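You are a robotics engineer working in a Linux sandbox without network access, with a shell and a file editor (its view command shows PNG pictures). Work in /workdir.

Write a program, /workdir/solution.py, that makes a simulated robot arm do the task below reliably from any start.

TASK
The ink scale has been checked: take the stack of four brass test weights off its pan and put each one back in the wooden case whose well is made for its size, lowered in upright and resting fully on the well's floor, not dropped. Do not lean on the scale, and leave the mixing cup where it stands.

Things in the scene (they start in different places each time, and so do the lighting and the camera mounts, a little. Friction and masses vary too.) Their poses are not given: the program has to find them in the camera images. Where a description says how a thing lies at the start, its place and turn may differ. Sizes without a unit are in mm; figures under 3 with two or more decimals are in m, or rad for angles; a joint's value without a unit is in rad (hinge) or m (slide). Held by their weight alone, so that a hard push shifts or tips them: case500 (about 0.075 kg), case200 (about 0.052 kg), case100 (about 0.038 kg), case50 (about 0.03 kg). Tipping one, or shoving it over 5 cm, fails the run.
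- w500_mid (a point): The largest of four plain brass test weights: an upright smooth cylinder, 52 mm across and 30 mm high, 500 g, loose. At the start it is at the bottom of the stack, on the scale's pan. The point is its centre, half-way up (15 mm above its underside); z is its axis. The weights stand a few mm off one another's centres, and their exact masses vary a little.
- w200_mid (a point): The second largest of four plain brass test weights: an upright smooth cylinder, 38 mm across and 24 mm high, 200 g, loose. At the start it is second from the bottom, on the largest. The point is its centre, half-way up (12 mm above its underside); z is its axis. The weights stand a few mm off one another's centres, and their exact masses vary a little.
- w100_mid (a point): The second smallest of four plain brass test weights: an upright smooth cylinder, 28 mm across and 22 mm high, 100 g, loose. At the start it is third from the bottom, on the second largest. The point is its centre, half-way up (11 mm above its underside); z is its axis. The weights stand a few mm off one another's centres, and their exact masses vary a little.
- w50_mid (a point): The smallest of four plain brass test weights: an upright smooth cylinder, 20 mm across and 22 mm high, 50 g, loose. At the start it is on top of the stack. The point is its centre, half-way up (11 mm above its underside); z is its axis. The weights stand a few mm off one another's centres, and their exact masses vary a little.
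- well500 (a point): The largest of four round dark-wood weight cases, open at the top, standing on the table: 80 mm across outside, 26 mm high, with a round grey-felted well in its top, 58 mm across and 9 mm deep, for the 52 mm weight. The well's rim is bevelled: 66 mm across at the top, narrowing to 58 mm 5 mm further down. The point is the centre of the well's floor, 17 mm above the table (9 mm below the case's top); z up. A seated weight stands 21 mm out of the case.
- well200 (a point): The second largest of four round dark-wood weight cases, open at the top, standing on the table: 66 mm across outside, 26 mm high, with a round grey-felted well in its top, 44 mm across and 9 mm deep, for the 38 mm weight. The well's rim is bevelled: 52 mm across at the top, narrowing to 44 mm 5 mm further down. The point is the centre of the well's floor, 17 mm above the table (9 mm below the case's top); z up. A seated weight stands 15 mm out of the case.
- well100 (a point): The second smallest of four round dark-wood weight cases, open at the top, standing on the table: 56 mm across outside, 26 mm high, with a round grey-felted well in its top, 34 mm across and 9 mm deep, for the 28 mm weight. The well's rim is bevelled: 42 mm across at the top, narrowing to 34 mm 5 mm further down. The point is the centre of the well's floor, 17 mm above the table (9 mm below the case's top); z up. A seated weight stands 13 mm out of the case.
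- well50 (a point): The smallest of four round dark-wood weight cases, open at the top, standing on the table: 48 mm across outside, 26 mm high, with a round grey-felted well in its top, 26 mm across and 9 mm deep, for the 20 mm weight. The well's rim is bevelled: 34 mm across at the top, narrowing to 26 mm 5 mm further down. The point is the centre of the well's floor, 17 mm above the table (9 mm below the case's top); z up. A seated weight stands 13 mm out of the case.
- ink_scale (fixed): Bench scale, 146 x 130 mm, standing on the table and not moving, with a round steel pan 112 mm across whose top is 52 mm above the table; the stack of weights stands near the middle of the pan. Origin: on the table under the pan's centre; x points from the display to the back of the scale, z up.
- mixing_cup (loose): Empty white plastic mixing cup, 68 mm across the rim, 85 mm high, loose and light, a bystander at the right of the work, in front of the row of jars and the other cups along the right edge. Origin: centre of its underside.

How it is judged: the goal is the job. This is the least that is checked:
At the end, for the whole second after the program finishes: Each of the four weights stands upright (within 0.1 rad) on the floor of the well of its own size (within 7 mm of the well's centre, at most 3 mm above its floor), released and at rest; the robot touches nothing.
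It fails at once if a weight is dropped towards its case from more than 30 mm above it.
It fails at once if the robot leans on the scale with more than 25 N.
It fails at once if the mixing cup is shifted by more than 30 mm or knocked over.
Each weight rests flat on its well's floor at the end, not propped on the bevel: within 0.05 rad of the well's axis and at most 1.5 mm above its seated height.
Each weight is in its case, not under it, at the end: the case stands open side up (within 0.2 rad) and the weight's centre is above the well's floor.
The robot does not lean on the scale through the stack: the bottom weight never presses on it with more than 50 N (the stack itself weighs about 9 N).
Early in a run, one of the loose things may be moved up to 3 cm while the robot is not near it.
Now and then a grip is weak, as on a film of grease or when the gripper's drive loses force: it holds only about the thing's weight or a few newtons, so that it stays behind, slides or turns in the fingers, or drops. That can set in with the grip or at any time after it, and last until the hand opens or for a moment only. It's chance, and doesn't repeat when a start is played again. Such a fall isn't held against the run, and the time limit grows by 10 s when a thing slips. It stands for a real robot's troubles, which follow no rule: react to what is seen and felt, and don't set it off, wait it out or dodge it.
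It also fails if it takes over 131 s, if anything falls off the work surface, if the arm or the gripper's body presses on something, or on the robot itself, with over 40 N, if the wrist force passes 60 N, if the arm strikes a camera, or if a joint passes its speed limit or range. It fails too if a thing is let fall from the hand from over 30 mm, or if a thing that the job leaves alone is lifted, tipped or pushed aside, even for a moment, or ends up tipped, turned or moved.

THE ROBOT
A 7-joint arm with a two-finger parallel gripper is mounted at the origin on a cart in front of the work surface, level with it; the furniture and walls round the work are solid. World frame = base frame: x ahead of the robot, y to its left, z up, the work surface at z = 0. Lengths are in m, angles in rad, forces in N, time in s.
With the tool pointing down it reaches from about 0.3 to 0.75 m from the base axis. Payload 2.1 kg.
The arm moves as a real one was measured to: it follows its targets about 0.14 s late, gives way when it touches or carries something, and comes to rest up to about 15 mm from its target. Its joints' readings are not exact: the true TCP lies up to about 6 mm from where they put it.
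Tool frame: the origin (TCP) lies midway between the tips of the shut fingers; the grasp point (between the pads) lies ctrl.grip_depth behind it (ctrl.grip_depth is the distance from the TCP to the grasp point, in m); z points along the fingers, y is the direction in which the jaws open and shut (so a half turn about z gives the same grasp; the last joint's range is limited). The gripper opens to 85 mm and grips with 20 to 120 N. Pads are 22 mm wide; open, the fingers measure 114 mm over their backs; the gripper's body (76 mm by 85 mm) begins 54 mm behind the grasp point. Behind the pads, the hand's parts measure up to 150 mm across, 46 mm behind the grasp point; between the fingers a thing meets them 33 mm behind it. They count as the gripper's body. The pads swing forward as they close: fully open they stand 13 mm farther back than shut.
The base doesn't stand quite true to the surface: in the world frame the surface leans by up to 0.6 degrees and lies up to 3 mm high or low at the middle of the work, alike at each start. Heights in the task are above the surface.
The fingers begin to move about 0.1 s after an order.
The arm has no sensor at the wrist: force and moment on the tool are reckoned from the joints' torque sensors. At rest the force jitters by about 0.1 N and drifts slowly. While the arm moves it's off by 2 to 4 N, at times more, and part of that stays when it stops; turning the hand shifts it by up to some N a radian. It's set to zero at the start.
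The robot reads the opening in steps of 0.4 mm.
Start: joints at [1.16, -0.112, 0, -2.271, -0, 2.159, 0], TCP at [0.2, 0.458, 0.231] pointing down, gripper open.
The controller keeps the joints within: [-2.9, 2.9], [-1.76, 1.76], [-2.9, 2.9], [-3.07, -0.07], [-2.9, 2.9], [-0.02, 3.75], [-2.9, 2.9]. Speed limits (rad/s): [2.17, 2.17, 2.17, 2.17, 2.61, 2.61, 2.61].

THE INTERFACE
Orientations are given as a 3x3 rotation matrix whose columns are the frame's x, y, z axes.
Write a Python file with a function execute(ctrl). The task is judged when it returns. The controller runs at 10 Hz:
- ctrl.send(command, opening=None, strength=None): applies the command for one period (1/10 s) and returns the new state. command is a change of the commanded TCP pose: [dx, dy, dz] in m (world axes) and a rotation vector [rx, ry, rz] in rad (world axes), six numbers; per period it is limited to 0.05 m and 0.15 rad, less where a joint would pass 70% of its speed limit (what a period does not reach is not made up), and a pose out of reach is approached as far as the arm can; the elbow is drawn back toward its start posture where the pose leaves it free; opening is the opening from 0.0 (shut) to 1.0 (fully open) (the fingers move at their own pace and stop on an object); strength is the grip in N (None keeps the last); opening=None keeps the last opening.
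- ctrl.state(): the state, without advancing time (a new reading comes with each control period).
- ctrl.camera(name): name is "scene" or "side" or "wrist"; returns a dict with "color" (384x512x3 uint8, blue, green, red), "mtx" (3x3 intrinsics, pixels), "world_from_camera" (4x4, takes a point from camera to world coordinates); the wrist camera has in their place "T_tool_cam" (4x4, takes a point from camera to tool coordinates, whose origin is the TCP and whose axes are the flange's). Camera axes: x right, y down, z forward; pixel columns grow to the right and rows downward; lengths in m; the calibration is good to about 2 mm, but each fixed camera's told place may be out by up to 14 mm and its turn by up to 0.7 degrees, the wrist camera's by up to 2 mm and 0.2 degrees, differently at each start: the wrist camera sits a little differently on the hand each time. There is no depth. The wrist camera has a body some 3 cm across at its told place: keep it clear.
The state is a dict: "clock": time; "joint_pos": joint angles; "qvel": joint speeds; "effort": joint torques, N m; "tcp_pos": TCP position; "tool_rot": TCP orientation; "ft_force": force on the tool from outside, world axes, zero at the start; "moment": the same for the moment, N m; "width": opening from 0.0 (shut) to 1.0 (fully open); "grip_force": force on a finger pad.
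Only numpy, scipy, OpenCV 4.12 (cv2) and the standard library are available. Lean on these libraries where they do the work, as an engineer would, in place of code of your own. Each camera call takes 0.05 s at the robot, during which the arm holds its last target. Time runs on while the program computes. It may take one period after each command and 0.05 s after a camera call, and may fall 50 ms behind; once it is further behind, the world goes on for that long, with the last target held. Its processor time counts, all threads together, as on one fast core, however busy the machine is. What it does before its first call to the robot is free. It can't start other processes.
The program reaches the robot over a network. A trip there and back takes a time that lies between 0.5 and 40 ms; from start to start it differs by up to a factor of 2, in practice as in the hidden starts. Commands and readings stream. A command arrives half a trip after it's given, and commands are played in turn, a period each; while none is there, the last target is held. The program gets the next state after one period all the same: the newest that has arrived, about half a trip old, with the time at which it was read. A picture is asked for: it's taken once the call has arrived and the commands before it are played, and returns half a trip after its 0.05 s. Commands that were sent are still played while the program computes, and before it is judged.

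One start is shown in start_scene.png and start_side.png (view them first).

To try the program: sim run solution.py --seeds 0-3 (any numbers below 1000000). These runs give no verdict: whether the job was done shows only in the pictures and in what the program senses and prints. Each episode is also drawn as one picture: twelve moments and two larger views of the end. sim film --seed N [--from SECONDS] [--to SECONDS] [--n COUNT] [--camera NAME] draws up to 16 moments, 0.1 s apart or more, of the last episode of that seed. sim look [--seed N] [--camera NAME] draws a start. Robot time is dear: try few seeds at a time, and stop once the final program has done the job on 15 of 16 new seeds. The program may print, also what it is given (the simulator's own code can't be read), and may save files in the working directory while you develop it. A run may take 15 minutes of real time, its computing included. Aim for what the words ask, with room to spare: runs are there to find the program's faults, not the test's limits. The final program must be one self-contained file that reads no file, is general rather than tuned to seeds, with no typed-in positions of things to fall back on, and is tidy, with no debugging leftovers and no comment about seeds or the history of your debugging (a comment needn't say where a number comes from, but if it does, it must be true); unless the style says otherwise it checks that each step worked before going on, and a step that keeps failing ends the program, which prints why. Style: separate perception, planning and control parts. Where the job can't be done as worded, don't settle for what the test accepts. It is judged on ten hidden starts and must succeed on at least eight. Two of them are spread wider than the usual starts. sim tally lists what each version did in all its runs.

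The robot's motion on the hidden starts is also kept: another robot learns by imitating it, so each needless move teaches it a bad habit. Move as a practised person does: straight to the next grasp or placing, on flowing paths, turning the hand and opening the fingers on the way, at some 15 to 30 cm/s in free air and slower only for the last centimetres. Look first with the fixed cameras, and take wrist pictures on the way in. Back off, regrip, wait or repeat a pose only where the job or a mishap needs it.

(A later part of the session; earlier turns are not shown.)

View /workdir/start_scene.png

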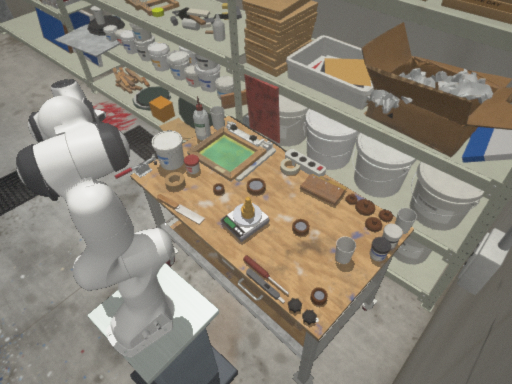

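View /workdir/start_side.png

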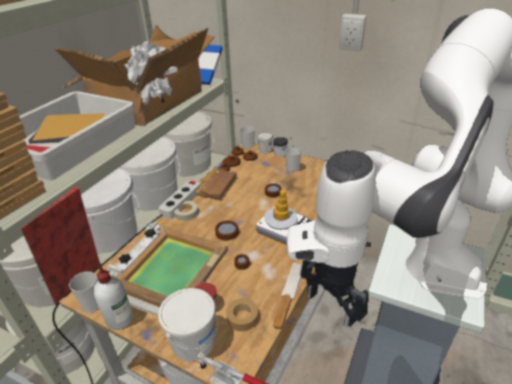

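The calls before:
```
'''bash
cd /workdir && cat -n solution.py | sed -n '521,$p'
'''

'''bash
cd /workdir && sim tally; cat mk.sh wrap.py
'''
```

```text
   521	
   522	
   523	class World:
   524	    """What is known of the table, in the frame of the arm's readings."""
   525	
   526	    def __init__(self, scene, side):
   527	        self.scale_xy = spot_stack((scene, side))
   528	        if self.scale_xy is None:
   529	            raise Failure("the fixed cameras show no stack of weights")
   530	        cases = spot_cases(scene, side)
   531	        self.clutter = map_clutter((scene, side), cases, self.scale_xy)
   532	        self.table_z = 0.0
   533	        self.survey_error = None  # of the fixed cameras; known once the wrist camera has seen the stack
   534	        self.wells = {size: np.r_[xy, WELL_FLOOR] for size, xy in cases.items()}
   535	        self.well_spreads = {}
   536	        self.stack = list(SIZES)
   537	        self.weights = {size: Pose(centre, UP)
   538	                        for size, centre in zip(SIZES, stack_centres(self.scale_xy, PAN_HEIGHT, SIZES))}
   539	
   540	    def take(self, size):
   541	        """Forget where a weight stands."""
   542	        self.weights.pop(size, None)
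   543	        if size in self.stack:
   544	            self.stack.remove(size)
   545	
   546	    def see_stack(self, view):
   547	        near = self.weights[self.stack[0]].centre if self.stack[0] in self.weights else self.scale_xy
   548	        centres, explained = fit_stack(view, self.stack, self.table_z + PAN_HEIGHT, near)
   549	        if explained < 0.65:
   550	            return False
   551	        self.weights.update({size: Pose(centre, UP) for size, centre in zip(self.stack, centres)})
   552	        self.table_z = centres[0, 2] - self.stack[0].height / 2 - PAN_HEIGHT
   553	        if self.survey_error is None:
   554	            self.survey_error = self.scale_xy - centres[:, :2].mean(0)
   555	            self.scale_xy = self.scale_xy - self.survey_error
   556	            self.wells = {size: well - np.r_[self.survey_error, 0.0] * (size not in self.well_spreads)
   557	                          for size, well in self.wells.items()}
   558	        for size in self.wells.keys() - self.well_spreads.keys():
   559	            self.wells[size][2] = self.table_z + WELL_FLOOR
   560	        return True
   561	
   562	    def stack_top(self):
   563	        return self.weights[self.stack[-1]].centre + self.stack[-1].height / 2 * UP
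   564	
   565	    def see_back_on_stack(self, view, size):
   566	        """Whether a weight that left the hand stands on the stack again: the rest alone do not explain the outline."""
   567	        if not self.stack or apart(view.tcp, self.scale_xy) > 0.03:
   568	            return False
   569	        _, without = fit_stack(view, self.stack, self.table_z + PAN_HEIGHT, self.scale_xy)
   570	        centres, explained = fit_stack(view, self.stack + [size], self.table_z + PAN_HEIGHT, self.scale_xy)
   571	        if explained < max(0.65, without + 0.1) or apart(centres[-1], centres[-2]) > self.stack[-1].radius:
   572	            return False
   573	        self.stack.append(size)
   574	        self.weights.update({each: Pose(centre, UP) for each, centre in zip(self.stack, centres)})
   575	        return True
   576	
   577	    def see_lost_weight(self, view, size):
   578	        self.see_wells(view)
   579	        return self.see_back_on_stack(view, size) or self.see_weight(view, size)
   580	
   581	    def strays(self, view, size):
   582	        others = {other: pose for other, pose in self.weights.items() if other != size}
   583	        return stray_brass(view, size, others, self.table_z + size.height)
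   584	
   585	    def see_weight(self, view, size):
   586	        if size in self.stack:
   587	            return self.see_stack(view)
   588	        for point, contour in sorted(self.strays(view, size), key=lambda blob: apart(blob[0], view.tcp))[:3]:
   589	            pose = fit_loose_weight(view, contour, size, point)
   590	            if pose is not None and -0.005 < pose.centre[2] - self.table_z < PAN_HEIGHT + 0.065:
   591	                self.weights[size] = pose
   592	                return True
   593	        return False
   594	
   595	    def see_wells(self, view):
   596	        """Update the wells in sight and return their sizes. A well of another size than thought swaps places."""
   597	        seen = set()
   598	        for felt in find_felts(view, self.table_z + WELL_FLOOR):
   599	            size, before = felt.size, self.wells.get(felt.size)
   600	            elsewhere = before is None or apart(before, felt.centre) > 0.06
   601	            if elsewhere and (felt.coverage < 0.6 or size in self.well_spreads):
   602	                continue
   603	            z = before[2] if size in self.well_spreads else self.table_z + WELL_FLOOR
   604	            found = fit_well(view, felt, z, self.well_spreads.get(size, 0.004))
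   605	            if found is None:
   606	                continue
   607	            self.wells[size], self.well_spreads[size] = found
   608	            seen.add(size)
   609	            for other in [o for o in self.wells if o != size and apart(self.wells[o], found[0]) < 0.04]:
   610	                del self.wells[other]
   611	                self.well_spreads.pop(other, None)
   612	                if elsewhere and before is not None:
   613	                    self.wells[other] = before
   614	        return seen
   615	
   616	    def see_standing(self, view, size, near):
   617	        centres, explained = fit_stack(view, [size], near[2] - size.height / 2, near, on_pan=False)
   618	        if explained > 0.65:
   619	            self.weights[size] = Pose(centres[0], UP)
   620	
   621	    def seated_centre(self, size):
   622	        return self.wells[size] + size.height / 2 * UP
   623	
   624	    def is_seated(self, size, tolerance):
   625	        if size not in self.weights or size not in self.well_spreads:
   626	            return False
   627	        offset = self.weights[size].centre - self.seated_centre(size)
   628	        return lean(self.weights[size].axis) < 0.05 and max(np.hypot(*offset[:2]), abs(offset[2])) < tolerance
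   629	
   630	    def clutter_distance(self, points):
   631	        xy = points[:, :2] + (0 if self.survey_error is None else self.survey_error)
   632	        cells = np.clip(np.round((xy - GRID[0, 0]) / CELL).astype(int), 0, np.array(GRID.shape[:2]) - 1)
   633	        return self.clutter[tuple(cells.T)]
   634	
   635	    def posts(self, skip):
   636	        """The scale, the cases and the weights other than skip as upright cylinders: x, y, radius, top."""
   637	        posts = [[*self.scale_xy, SCALE_RADIUS, self.table_z + PAN_HEIGHT]]
   638	        posts += [[*well[:2], size.case_radius, well[2] + WELL_DEPTH] for size, well in self.wells.items()]
   639	        posts += [[*pose.centre[:2], size.radius, pose.centre[2] + size.height / 2]
   640	                  for size, pose in self.weights.items() if size != skip]
   641	        return np.array(posts)
   642	
   643	
   644	# -------------------------------------------------------------------- planning
   645	# A hand pose is [x, y, z, yaw, pitch]. Pitch tilts the hand about the jaws' axis; positive pitch lifts the camera.
   646	
   647	CLEAR_HEIGHT = 0.105  # above the cups and jars that stand round the work
   648	SPARE_OPENING = 0.024
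   649	UPRIGHT = 0.15  # a weight that leans less than this is handled as if it stood straight
   650	
   651	Grasp = namedtuple("Grasp", "pose grip extra_work")
   652	
   653	
   654	def hand_rotation(pose):
   655	    return Rotation.from_euler("ZY", pose[3:]).as_matrix() @ np.diag([1.0, -1.0, -1.0])
   656	
   657	
   658	def rise(dz):
   659	    return np.array([0.0, 0.0, dz, 0.0, 0.0])
   660	
   661	
   662	def backed_off(pose, distance):
   663	    return pose - distance * np.r_[hand_rotation(pose)[:, 2], 0.0, 0.0]
   664	
   665	
   666	def azimuth(point):
   667	    return np.arctan2(point[1], point[0])
   668	
   669	
   670	def ease(phase):
   671	    return 0.5 - 0.5 * np.cos(np.pi * np.clip(phase, 0, 1))
   672	
   673	
   674	def stroke_time(change):
   675	    """Duration of a smooth stroke that peaks at about 0.3 m/s at most; tilting is slowest, as it swings the whole arm."""
   676	    return 0.35 + max(np.linalg.norm(change[:3]) / 0.22, np.hypot(change[3] / 0.62, change[4] / 0.38))
   677	
   678	
   679	def lowest_path(world, hang, tilted):
   680	    """The least height of the TCP over any place, with a load that hangs this far below it."""
   681	    tall = [post for post in world.posts(None) if post[3] + 0.012 > world.table_z + CLEAR_HEIGHT]
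   682	
   683	    def floor(xy):
   684	        lowest = np.full(len(xy), world.table_z + CLEAR_HEIGHT)
   685	        for post in tall:
   686	            lowest = np.maximum(lowest, (post[3] + 0.012) * (tilted | (apart(xy, post) < 0.08)))
   687	        return lowest + hang
   688	    return floor
   689	
   690	
   691	def plan_arch(start, goal, floor):
   692	    """Up, across and down strokes (change, delay, duration), overlapped as far as floor(xy) allows."""
   693	    across = (goal - start) * [1, 1, 0, 1, 1]
   694	    swing = 0.1 * np.linalg.norm(across[3:])  # how far turning carries the hand's outer parts
   695	
   696	    def limit(share):
   697	        way = np.linalg.norm(across[:2]) + swing
   698	        funnels = np.minimum(start[2] + 4 * way * share, goal[2] + 6 * way * (1 - share))
   699	        return np.minimum(floor(start[:2] + np.outer(share, across[:2])), funnels) - 0.001
   700	
   701	    top = max(start[2], goal[2], limit(np.linspace(0, 1, 60)).max() + 0.006)
   702	    up, down = rise(top - start[2]), rise(goal[2] - top)
   703	    t_up, t_across, t_down = (stroke_time(change) for change in (up, across, down))
   704	    times = np.arange(0, t_up + t_across + t_down, 0.03)
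   705	    heights = start[2] + up[2] * ease(times / t_up)
   706	    delay = next((d for d in np.arange(0, t_up, 0.05) if np.all(heights >= limit(ease((times - d) / t_across)))), t_up)
   707	    lowest, end = limit(ease((times - delay) / t_across)), delay + t_across
   708	    descent = next((d for d in np.arange(delay, end, 0.05)
   709	                    if np.all(heights + down[2] * ease((times - d) / max(t_down, end - d)) >= lowest)), end)
   710	    return [(up, 0.0, t_up), (across, delay, t_across), (down, descent, max(t_down, end - descent))]
   711	
   712	
   713	def hand_balls(opening):
   714	    """Balls (x, y, z, radius in the tool frame) that cover the fingers, the gripper, the camera and the wrist."""
   715	    gap = opening / 2
   716	    finger = np.array([[0, gap + 0.004, -0.01, 0.01], [0, gap + 0.008, -0.03, 0.013],
   717	                       [0, gap + 0.016, -0.052, 0.018], [0, gap + 0.018, -0.08, 0.022]])
   718	    return np.vstack([finger, finger * [1, -1, 1, 1],
   719	                      [[0, 0, -0.108, 0.045], [0, 0, -0.16, 0.048], [-0.069, -0.019, -0.145, 0.028],
   720	                       [-0.055, 0, -0.175, 0.04], [0, 0, -0.225, 0.055], [0, 0, -0.29, 0.06]]])
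   721	
   722	
   723	def arm_stretch(tcp, fingers):
   724	    """Distance from the shoulder to the wrist's centre with the TCP here and the fingers pointing this way."""
   725	    reach = tcp - 0.28 * fingers - 0.333 * UP
   726	    outward = reach - fingers * (reach @ fingers)
   727	    return np.linalg.norm(reach - 0.088 * outward / np.linalg.norm(outward))
   728	
   729	
   730	def awkwardness(world, size, pose, yaw_now, span=None):
   731	    """Cost of a hand pose at a weight: nearness to other things, to the arm's limits, and turning."""
   732	    rot, balls, posts = hand_rotation(pose), hand_balls((span or 2 * size.radius) + SPARE_OPENING), world.posts(size)
   733	    points, radii = pose[:3] + balls[:, :3] @ rot.T, balls[:, 3]
   734	    to_posts = np.hypot(np.maximum(apart(points[:, None], posts) - posts[:, 2], 0),
   735	                        np.maximum(points[:, 2:] - posts[:, 3], 0)) - radii[:, None]
   736	    to_clutter = np.hypot(world.clutter_distance(points), np.maximum(points[:, 2] - 0.09, 0)) - radii
   737	    crowding = np.sum(np.maximum(1 - to_posts / 0.012, 0) ** 2) + np.sum(np.maximum(1 - to_clutter / 0.04, 0) ** 2)
   738	    twist = abs(pose[3] - azimuth(pose))
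   739	    stretch = arm_stretch(pose[:3], rot[:, 2])
   740	    strain = 20 * (stretch - 0.5) ** 2 + max(0.3 - stretch, stretch - 0.67, 0) / 0.005 + max(twist - 2.4, 0) / 0.02
   741	    return crowding + strain + 0.05 * twist ** 2 + 0.08 * (pose[3] - yaw_now) ** 2
   742	
   743	
   744	def holding_pose(grip, centre, yaw):
   745	    """The hand pose that brings the held weight's centre to a point: upright if the hand can tilt that far."""
   746	    pose = np.r_[0.0, 0.0, 0.0, yaw, grip.tilt if abs(grip.tilt) > 0.06 and can_stand(grip) else 0.0]
   747	    pose[:3] = centre - hand_rotation(pose) @ grip.centre
   748	    return pose
   749	
   750	
   751	def can_stand(grip):
   752	    return -0.75 < grip.tilt < 1.05
   753	
   754	
   755	def upright_grip(size):
   756	    """The grip that leaves the fingertips just clear of the case when the weight is seated."""
   757	    reach = size.height - WELL_DEPTH - 0.003
   758	    return Grip((size.height / 2 - reach - tip_setback(2 * size.radius)) * UP, 0.0, 2 * size.radius)
   759	
   760	
   761	def fits_well(size, grip):
   762	    """Whether the weight can go into its well in this grip."""
   763	    return abs(grip.tilt) < UPRIGHT and grip.centre[2] > upright_grip(size).centre[2] - 0.006
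   764	
   765	
   766	def plan_yaw(world, size, grip, centre, yaw_now):
   767	    yaws = azimuth(centre) + np.linspace(-1.6, 1.6, 17)
   768	    return min(yaws, key=lambda yaw: awkwardness(world, size, holding_pose(grip, centre, yaw), yaw_now))
   769	
   770	
   771	def grasp_options(world, size):
   772	    """The ways to take a weight as it stands or lies.
   773	
   774	    One that lies is taken with the hand tilted one way, so that tilting it the other way stands the
   775	    weight up; where there is no room for that, it is taken from straight above and moved first.
   776	    """
   777	    centre, axis = world.weights[size]
   778	    upright, options = upright_grip(size), []
   779	    if lean(axis) < UPRIGHT:
   780	        return [Grasp(holding_pose(upright, centre, azimuth(centre) + turn), upright, 0.0)
   781	                for turn in np.linspace(-2.4, 2.4, 25)]
   782	
   783	    def offer(heading, pitch, grip, extra_work):
   784	        pose = np.r_[0.0, 0.0, 0.0, azimuth(centre) + (heading - azimuth(centre) + np.pi) % (2 * np.pi) - np.pi, pitch]
   785	        pose[:3] = centre - hand_rotation(pose) @ grip.centre
   786	        pose[2] = max(pose[2], world.table_z + 0.011 * abs(np.sin(pitch)) + 0.004)
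   787	        options.append(Grasp(pose, grip, extra_work))
   788	
   789	    depth = min(size.radius - 0.010, 0.004) + tip_setback(2 * size.radius)
   790	    for top in [axis, -axis] if lean(axis) > 1.4 else [axis]:
< truncated lines 271-435 >
..._views())
   956	        self.mount = measure_mount(ctrl.camera("wrist"), ctrl.state()["width"] * FULL_OPENING)
   957	        self.arm = Arm(ctrl)
   958	        self.held, self.grip, self.failed_grasps = None, None, []
   959	        self.pressed = 0  # periods in a row with too much force on the hand
   960	
   961	    def run(self):
   962	        for size in reversed(SIZES):
   963	            self.put_away(size)
   964	        self.finish_strokes()
   965	
   966	    def put_away(self, size):
   967	        world, trouble = self.world, "it never sat well in the fingers"
   968	        self.failed_grasps = []
   969	        for _ in range(self.ATTEMPTS):
   970	            try:
   971	                if size not in world.wells:
   972	                    self.find_well(size)
   973	                if self.held is None:
   974	                    if size not in world.weights:
   975	                        self.find_weight(size)
   976	                    if world.is_seated(size, 0.002):
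   977	                        return
   978	                    self.pick(size)
   979	                if fits_well(size, self.grip):
   980	                    self.insert(size)
   981	                    return
   982	                self.set_down(size)
   983	            except Mishap as mishap:
   984	                trouble = mishap
   985	                print(f"{size.name} weight: {mishap}")
   986	                self.arm.trimming[:] = True
   987	                self.arm.brake()
   988	        raise Failure(f"the {size.name} weight is not in its case after {self.ATTEMPTS} attempts: {trouble}")
   989	
   990	    # Moving and looking
   991	
   992	    def step(self):
   993	        """One control period, watching the grip and the force on the hand."""
   994	        arm = self.arm
   995	        arm.step()
   996	        if self.held is not None:
   997	            force = arm.state["grip_force"]
   998	            if arm.opening < 0.012 or (arm.opening < self.grip.span - 0.006 and force < 3):
   999	                self.held, arm.load = None, 0.0
  1000	                raise Mishap("it slipped out of the fingers")
  1001	        self.pressed = (self.pressed + 1) * (arm.push > 14 or np.linalg.norm(arm.state["ft_force"]) > 32)
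  1002	        if self.pressed >= 2:
  1003	            self.pressed = 0
  1004	            arm.stop_here()
  1005	            arm.add(rise(0.02))
  1006	            while arm.strokes:
  1007	                arm.step()
  1008	            raise Mishap("the hand ran into something")
  1009	
  1010	    def travel(self, goal):
  1011	        arm = self.arm
  1012	        hang = 0.0 if self.held is None else self.grip.centre[2] + self.held.height / 2
  1013	        tilted = max(abs(goal[4]), abs(arm.goal[4])) > UPRIGHT
  1014	        for stroke in plan_arch(arm.goal, goal, lowest_path(self.world, hang, tilted)):
  1015	            arm.add(*stroke)
  1016	
  1017	    def advance(self, across, height=np.inf):
  1018	        """Go on until the target is this near to the goal, across the table and in height."""
  1019	        arm = self.arm
  1020	        while arm.strokes:
  1021	            left = arm.goal - arm.target
  1022	            if np.hypot(*left[:2]) + 0.05 * np.hypot(*left[3:]) <= across and abs(left[2]) <= height:
  1023	                break
  1024	            self.step()
  1025	
  1026	    def finish_strokes(self):
  1027	        while self.arm.strokes:
  1028	            self.step()
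  1029	
  1030	    def settle(self, tolerance):
  1031	        """Finish the strokes and give the arm up to a second to come this near to their goal."""
  1032	        arm = self.arm
  1033	        self.advance(tolerance / 2, tolerance)
  1034	        for _ in range(10):
  1035	            near = np.all(abs(arm.goal[:3] - arm.tcp) < tolerance) and np.linalg.norm(arm.error[3:]) < 0.05
  1036	            if near or arm.push > 7:
  1037	                break
  1038	            self.step()
  1039	
  1040	    def look(self):
  1041	        picture, hand = self.arm.picture()
  1042	        return WristView(picture, self.mount, *hand)
  1043	
  1044	    def look_from(self, pose):
  1045	        self.travel(pose)
  1046	        self.finish_strokes()
  1047	        return self.look()
  1048	
  1049	    def fixed_views(self):
  1050	        return [fixed_view(self.ctrl.camera(name)) for name in ("scene", "side")]
  1051	
  1052	    # Finding what is not where it was thought to be
  1053	
  1054	    def find_well(self, size):
  1055	        for pose in lookouts(self.arm.goal):
  1056	            self.world.see_wells(self.look_from(pose))
  1057	            if size in self.world.wells:
  1058	                return
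  1059	        raise Failure(f"the case for the {size.name} weight is nowhere to be seen")
  1060	
  1061	    def find_weight(self, size):
  1062	        """Look where the weight was lost, then where any camera shows stray brass, then everywhere."""
  1063	        arm, world = self.arm, self.world
  1064	        arm.set_jaws(2 * size.radius + SPARE_OPENING)
  1065	        here = np.r_[arm.goal[:2], max(arm.goal[2], world.table_z + CLEAR_HEIGHT), arm.goal[3], 0.0]
  1066	        over_stack = [np.r_[world.stack_top() + (size.height + 0.025) * UP, here[3:]]] if world.stack else []
  1067	        view = self.look_from(over_stack[0] if over_stack and apart(arm.tcp, world.scale_xy) < 0.06 else here)
  1068	        if world.see_lost_weight(view, size):
  1069	            return
  1070	        spots = [point for seen in [view] + self.fixed_views() for point, _ in world.strays(seen, size)]
  1071	        spots = sorted(spots, key=lambda point: apart(point, here))[:3]
  1072	        over_spots = [np.r_[point[:2], 0.16, azimuth(point), 0.0] for point in spots]
  1073	        for pose in over_spots + over_stack + lookouts(here):
  1074	            if world.see_lost_weight(self.look_from(pose), size):
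  1075	                return
  1076	        raise Failure(f"the {size.name} weight is nowhere to be seen")
  1077	
  1078	    # Picking up
  1079	
  1080	    def pick(self, size):
  1081	        arm, world = self.arm, self.world
  1082	        if size in world.stack:
  1083	            yaw = plan_yaw(world, size, upright_grip(size), world.seated_centre(size), arm.goal[3])
  1084	            grasp = nearest_grasp(world, size, yaw, 0.0)
  1085	        else:
  1086	            grasp = plan_grasp(world, size, arm.goal[3], self.failed_grasps)
  1087	        self.failed_grasps.append(grasp.pose)
  1088	        self.close_on(size, self.approach(size, grasp))
  1089	        self.failed_grasps.pop()
  1090	
  1091	    def approach(self, size, grasp):
  1092	        """Bring the open fingers round the weight, correcting the grasp from wrist pictures on the way."""
  1093	        arm, world = self.arm, self.world
  1094	        on_stack, hover = size in world.stack, size.height + 0.015
  1095	
  1096	        def take_aim(distance):
  1097	            nonlocal grasp
  1098	            view = self.look()
  1099	            if not world.see_weight(view, size):
  1100	                return False
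  1101	            if not distance:
  1102	                world.see_wells(view)
  1103	            grasp = nearest_grasp(world, size, *grasp.pose[3:])
  1104	            arm.set_jaws(grasp.grip.span + SPARE_OPENING)
  1105	            arm.steer(backed_off(grasp.pose, distance))
  1106	            return True
  1107	
  1108	        self.travel(backed_off(grasp.pose, hover))
  1109	        while arm.strokes and arm.tcp[2] < world.table_z + 0.07:
  1110	            self.step()
  1111	        arm.set_jaws(grasp.grip.span + SPARE_OPENING)
  1112	        seen = False
  1113	        if on_stack:
  1114	            if world.survey_error is None:
  1115	                self.advance(0.07)
  1116	                take_aim(hover)
  1117	            self.advance(0.02, 0.015)
  1118	            seen = take_aim(hover)
  1119	            self.advance(0.02, 0.015)
  1120	        if not seen:
  1121	            self.settle(0.005)
  1122	            if not take_aim(hover):
  1123	                world.take(size)
  1124	                raise Mishap("it is not where it was seen before")
  1125	            self.advance(0.003, 0.003)
  1126	        if np.linalg.norm(arm.error[:3]) > 0.02 or np.linalg.norm(arm.error[3:]) > 0.12:
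  1127	            raise Mishap("the arm does not reach the pose to take it")
  1128	        descent = grasp.pose - arm.goal
  1129	        arm.add(0.75 * descent, 0.0, 0.8)
  1130	        arm.add(0.25 * descent, 0.35, 0.8)
  1131	        if on_stack:
  1132	            self.advance(0.004, size.height + 0.002)
  1133	            take_aim(0.0)
  1134	        self.settle(0.002)
  1135	        return grasp.grip
  1136	
  1137	    def close_on(self, size, grip):
  1138	        arm, world = self.arm, self.world
  1139	        arm.set_jaws(0.0, self.STRENGTH)
  1140	        for _ in range(10):
  1141	            before = arm.opening
  1142	            self.step()
  1143	            arm.trimming[:] = arm.opening > grip.span + 0.004
  1144	            if arm.opening < grip.span + 0.003 and (arm.state["grip_force"] > 20 or before - arm.opening < 0.001):
  1145	                break
  1146	        arm.trimming[:] = True
  1147	        centre = world.weights[size].centre
  1148	        world.take(size)
  1149	        if not -0.006 < arm.opening - grip.span < 0.003:
  1150	            self.open_jaws(grip.span)
  1151	            raise Mishap("the fingers did not close on it")
  1152	        self.held, arm.load = size, 9.81 * size.mass
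  1153	        self.grip = grip._replace(centre=(centre - arm.tcp) @ arm.state["tool_rot"] * [1, 0, 1])
  1154	
  1155	    def open_jaws(self, span):
  1156	        self.arm.set_jaws(span + SPARE_OPENING - 0.004)
  1157	        for _ in range(8):
  1158	            self.step()
  1159	            if self.arm.opening > span + 0.005:
  1160	                return
  1161	        raise Mishap("the fingers do not open")
  1162	
  1163	    # Putting down
  1164	
  1165	    def insert(self, size):
  1166	        arm, world = self.arm, self.world
  1167	        yaw = plan_yaw(world, size, self.grip, world.seated_centre(size), arm.goal[3])
  1168	        hover, ahead = rise(WELL_DEPTH + 0.02), np.array([np.cos(yaw), np.sin(yaw), 0.0, 0.0, 0.0])
  1169	
  1170	        def seat():
  1171	            return holding_pose(self.grip, world.seated_centre(size), yaw)
  1172	
  1173	        def aim():
  1174	            """Until the well has been seen, aim a little beyond it, so that the weight does not hide it."""
  1175	            return seat() + hover + (size not in world.well_spreads) * 0.008 * ahead
  1176	
  1177	        def take_aim():
  1178	            view, believed = self.look(), world.wells[size]
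  1179	            self.grip = fit_held(view, size, self.grip) or self.grip
  1180	            seen = size in world.see_wells(view)
  1181	            if size not in world.wells or apart(world.wells[size], believed) > 0.06:
  1182	                raise Mishap("this case is made for another weight")
  1183	            if not fits_well(size, self.grip):
  1184	                raise Mishap("it shifted in the fingers")
  1185	            arm.steer(aim())
  1186	            return seen
  1187	
  1188	        self.travel(aim())
  1189	        sightings = 0
  1190	        for across, height in ((0.05, np.inf), (0.012, np.inf), (0.012, 0.035)):
  1191	            self.advance(across, height)
  1192	            sightings += take_aim()
  1193	        if not sightings:
  1194	            if size not in world.see_wells(self.look_from(seat() + 0.045 * ahead + rise(0.12))):
  1195	                world.wells.pop(size, None)
  1196	                world.well_spreads.pop(size, None)
  1197	            raise Mishap("its well was out of sight")
  1198	        self.advance(0.003, 0.012)
  1199	        self.lower(seat(), 0.0021)
  1200	        if arm.tcp[2] - seat()[2] > 0.0035:
  1201	            self.grip = fit_held(self.look(), size, self.grip) or self.grip
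  1202	            if arm.tcp[2] - seat()[2] > 0.0035:
  1203	                world.well_spreads[size] = 0.004
  1204	                arm.trimming[:] = True
  1205	                arm.add(rise(0.06))
  1206	                self.finish_strokes()
  1207	                raise Mishap("it stopped short of the well's floor")
  1208	        centre = arm.tcp + arm.state["tool_rot"] @ self.grip.centre
  1209	        self.release()
  1210	        world.see_standing(self.look(), size, centre)
  1211	        if not world.is_seated(size, 0.0045):
  1212	            world.take(size)
  1213	            raise Mishap("it is not seen standing in its well")
  1214	
  1215	    def set_down(self, size):
  1216	        """Leave the weight on the table, so that it can be taken in a better grip."""
  1217	        arm = self.arm
  1218	        pose = plan_set_down(self.world, size, self.grip, arm.goal)
  1219	        self.travel(pose + rise(0.025))
  1220	        self.advance(0.003, 0.012)
  1221	        self.lower(pose, 0.01)
  1222	        self.release()
  1223	        self.world.see_weight(self.look(), size)
  1224	
  1225	    def lower(self, pose, tolerance):
  1226	        """Lower the load toward pose until it is felt to rest, holding back while it is not lined up."""
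  1227	        arm = self.arm
  1228	        pushes, stalls, waited = [arm.push], 0, 0
  1229	        while stalls < 2:
  1230	            above = arm.goal[2] - pose[2]
  1231	            drop = np.clip(0.3 * (above - 0.006), 0.0022, 0.006)
  1232	            funnel = tolerance + 0.3 * max(above - 0.005, 0)
  1233	            if above > 0.002 and apart(arm.tcp, pose) > funnel and waited < 15:
  1234	                drop, waited = 0.0, waited + 1
  1235	            if above < -0.025:
  1236	                raise Mishap("there was nothing under it")
  1237	            arm.settled = arm.settled - rise(drop)
  1238	            arm.trimming[2] = above > 0.015
  1239	            height = arm.tcp[2]
  1240	            self.step()
  1241	            pushed = arm.push - np.median(pushes[-8:])
  1242	            if pushed > 2.0 and (height - arm.tcp[2] < 0.0007 or pushed > 5):
  1243	                stalls += 1
  1244	                arm.trimming[:] = False
  1245	            else:
  1246	                stalls = 0
  1247	                pushes.append(arm.push)
  1248	        arm.stop_here()
  1249	
  1250	    def release(self):
  1251	        """Let go and start to draw back."""
  1252	        arm = self.arm
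  1253	        self.held, arm.load = None, 0.0
  1254	        self.open_jaws(self.grip.span)
  1255	        arm.trimming[:] = True
  1256	        arm.add(backed_off(arm.goal, 0.07) - arm.goal)
  1257	        self.advance(0.02, 0.03)
  1258	
  1259	
  1260	def execute(ctrl):
  1261	    try:
  1262	        Job(ctrl).run()
  1263	        print("All four weights are in their cases.")
  1264	    except Failure as failure:
  1265	        print("Stopped:", failure)
```

```text
version 1, grab.py: 2 runs, on seeds 0-1; peak wrist force 0 N, highest fall 0 mm, largest shift of a thing to be left alone 0 mm
version 2, explore.py: 1 runs, on seeds 1; peak wrist force 21 N, highest fall 0 mm, largest shift of a thing to be left alone 0 mm
version 3, dev.py: 1 runs, on seeds 1; peak wrist force 9 N, highest fall 0 mm, largest shift of a thing to be left alone 0 mm
version 4, cal.py: 2 runs, on seeds 5-6; peak wrist force 5 N, highest fall 0 mm, largest shift of a thing to be left alone 0 mm
version 5, dev.py: 2 runs, on seeds 2-3; peak wrist force 12 N, highest fall 0 mm, largest shift of a thing to be left alone 0 mm
version 6, dev.py: 6 runs, on seeds 7-12; peak wrist force 12 N, highest fall 0 mm, largest shift of a thing to be left alone 0 mm
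version 7, devdrop.py: 1 runs, on seeds 13; peak wrist force 40 N, highest fall 30 mm, largest shift of a thing to be left alone 0 mm
version 8, devdrop.py: 2 runs, on seeds 13-14; peak wrist force 12 N, highest fall 103 mm, largest shift of a thing to be left alone 0 mm
version 9, devdrop.py: 2 runs, on seeds 15-16; peak wrist force 11 N, highest fall 133 mm, largest shift of a thing to be left alone 0 mm
version 10, dev.py: 8 runs, on seeds 15,100-106; peak wrist force 12 N, highest fall 0 mm, largest shift of a thing to be left alone 0 mm
The program as it stands hasn't run.
cat solution.py wrap.py > dev.py
cat dev.py drop.py > devdrop.py


import pickle, traceback
_execute = execute
class Rec:
    def __init__(s, c): s.c = c; s.log = []; s.pics = []; s.grip_depth = c.grip_depth
    def state(s): return s.c.state()
    def send(s, cmd, opening=None, strength=None):
        st = s.c.send(cmd, opening, strength); s.log.append(dict(st, cmd=np.array(cmd), op=opening)); return st
    def camera(s, n):
        a = s.c.state(); p = s.c.camera(n); s.pics.append((n, a, s.c.state(), p)); return p
def execute(ctrl):
    np.set_printoptions(suppress=True, linewidth=200)
    r = Rec(ctrl)
    try: _execute(r)
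    except Exception: print(traceback.format_exc())
    key = "%05d" % (abs(r.pics[0][3]["world_from_camera"][0, 3]) * 1e6 % 1e5)
    print("log", key)
    pickle.dump((r.log, r.pics), open("data/r%s.pkl" % key, "wb"))

J = {}
def fmt(x):
    if isinstance(x, Pose): return "(%s ax %s)" % (fmt(x.centre), np.round(x.axis, 2))
    if isinstance(x, Grip): return "(%s t %.2f)" % (fmt(x.centre), x.tilt)
    if isinstance(x, Size): return x.name
    if isinstance(x, np.ndarray): return str(np.round(x * 1000, 1))
    return str(x)
def dbg(*a): print("%.1f" % J["j"].arm.state["clock"], *map(fmt, a))
def after(cls, name, f):
    old = getattr(cls, name)
    def new(s, *a):
        if cls is Job: J["j"] = s
        r = old(s, *a); f(s, r, *a); return r
    setattr(cls, name, new)
VERB = False
after(Job, "__init__", lambda s, r, c: dbg("mount", s.mount, "stack", s.world.scale_xy, *[x for k, v in s.world.wells.items() for x in (k, v[:2])]))
after(World, "see_weight", lambda s, r, v, k: (VERB or not r or k not in s.stack) and dbg("  weight", k, r, s.weights.get(k), "tcp", v.tcp))
after(World, "see_back_on_stack", lambda s, r, v, k: dbg("  back on stack", r))
after(World, "see_wells", lambda s, r, v: J["j"].held and (VERB or J["j"].held not in r) and dbg("  well", J["j"].held in r, s.wells.get(J["j"].held), "grip", J["j"].grip, "tcp", v.tcp))
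after(Job, "close_on", lambda s, r, k, t: dbg("GRASP", k, s.grip, "err", s.arm.goal[:3] - s.arm.tcp, "yaw/pitch", s.arm.goal[3:] / 1000))
after(Job, "lower", lambda s, r, p, g: dbg("LOWERED off", s.arm.tcp - p[:3], s.grip, "push %.1f grip %.0f" % (s.arm.push, s.arm.state["grip_force"])))
after(World, "see_standing", lambda s, r, v, k, n: dbg("RELEASED", s.weights[k].centre - s.seated_centre(k) if k in s.weights else None))
_pg = plan_grasp
def plan_grasp(*a):
    g = _pg(*a); dbg("  plan", g.pose, g.grip, g.grip.span); return g

def _weak(s, r):
    w = s.held is not None and s.arm.state["grip_force"] < 40
    if w != J.get("w", False): dbg("   weak" if w else "   firm/gone", "%.0f" % s.arm.state["grip_force"])
    J["w"] = w
after(Job, "step", _weak)
```

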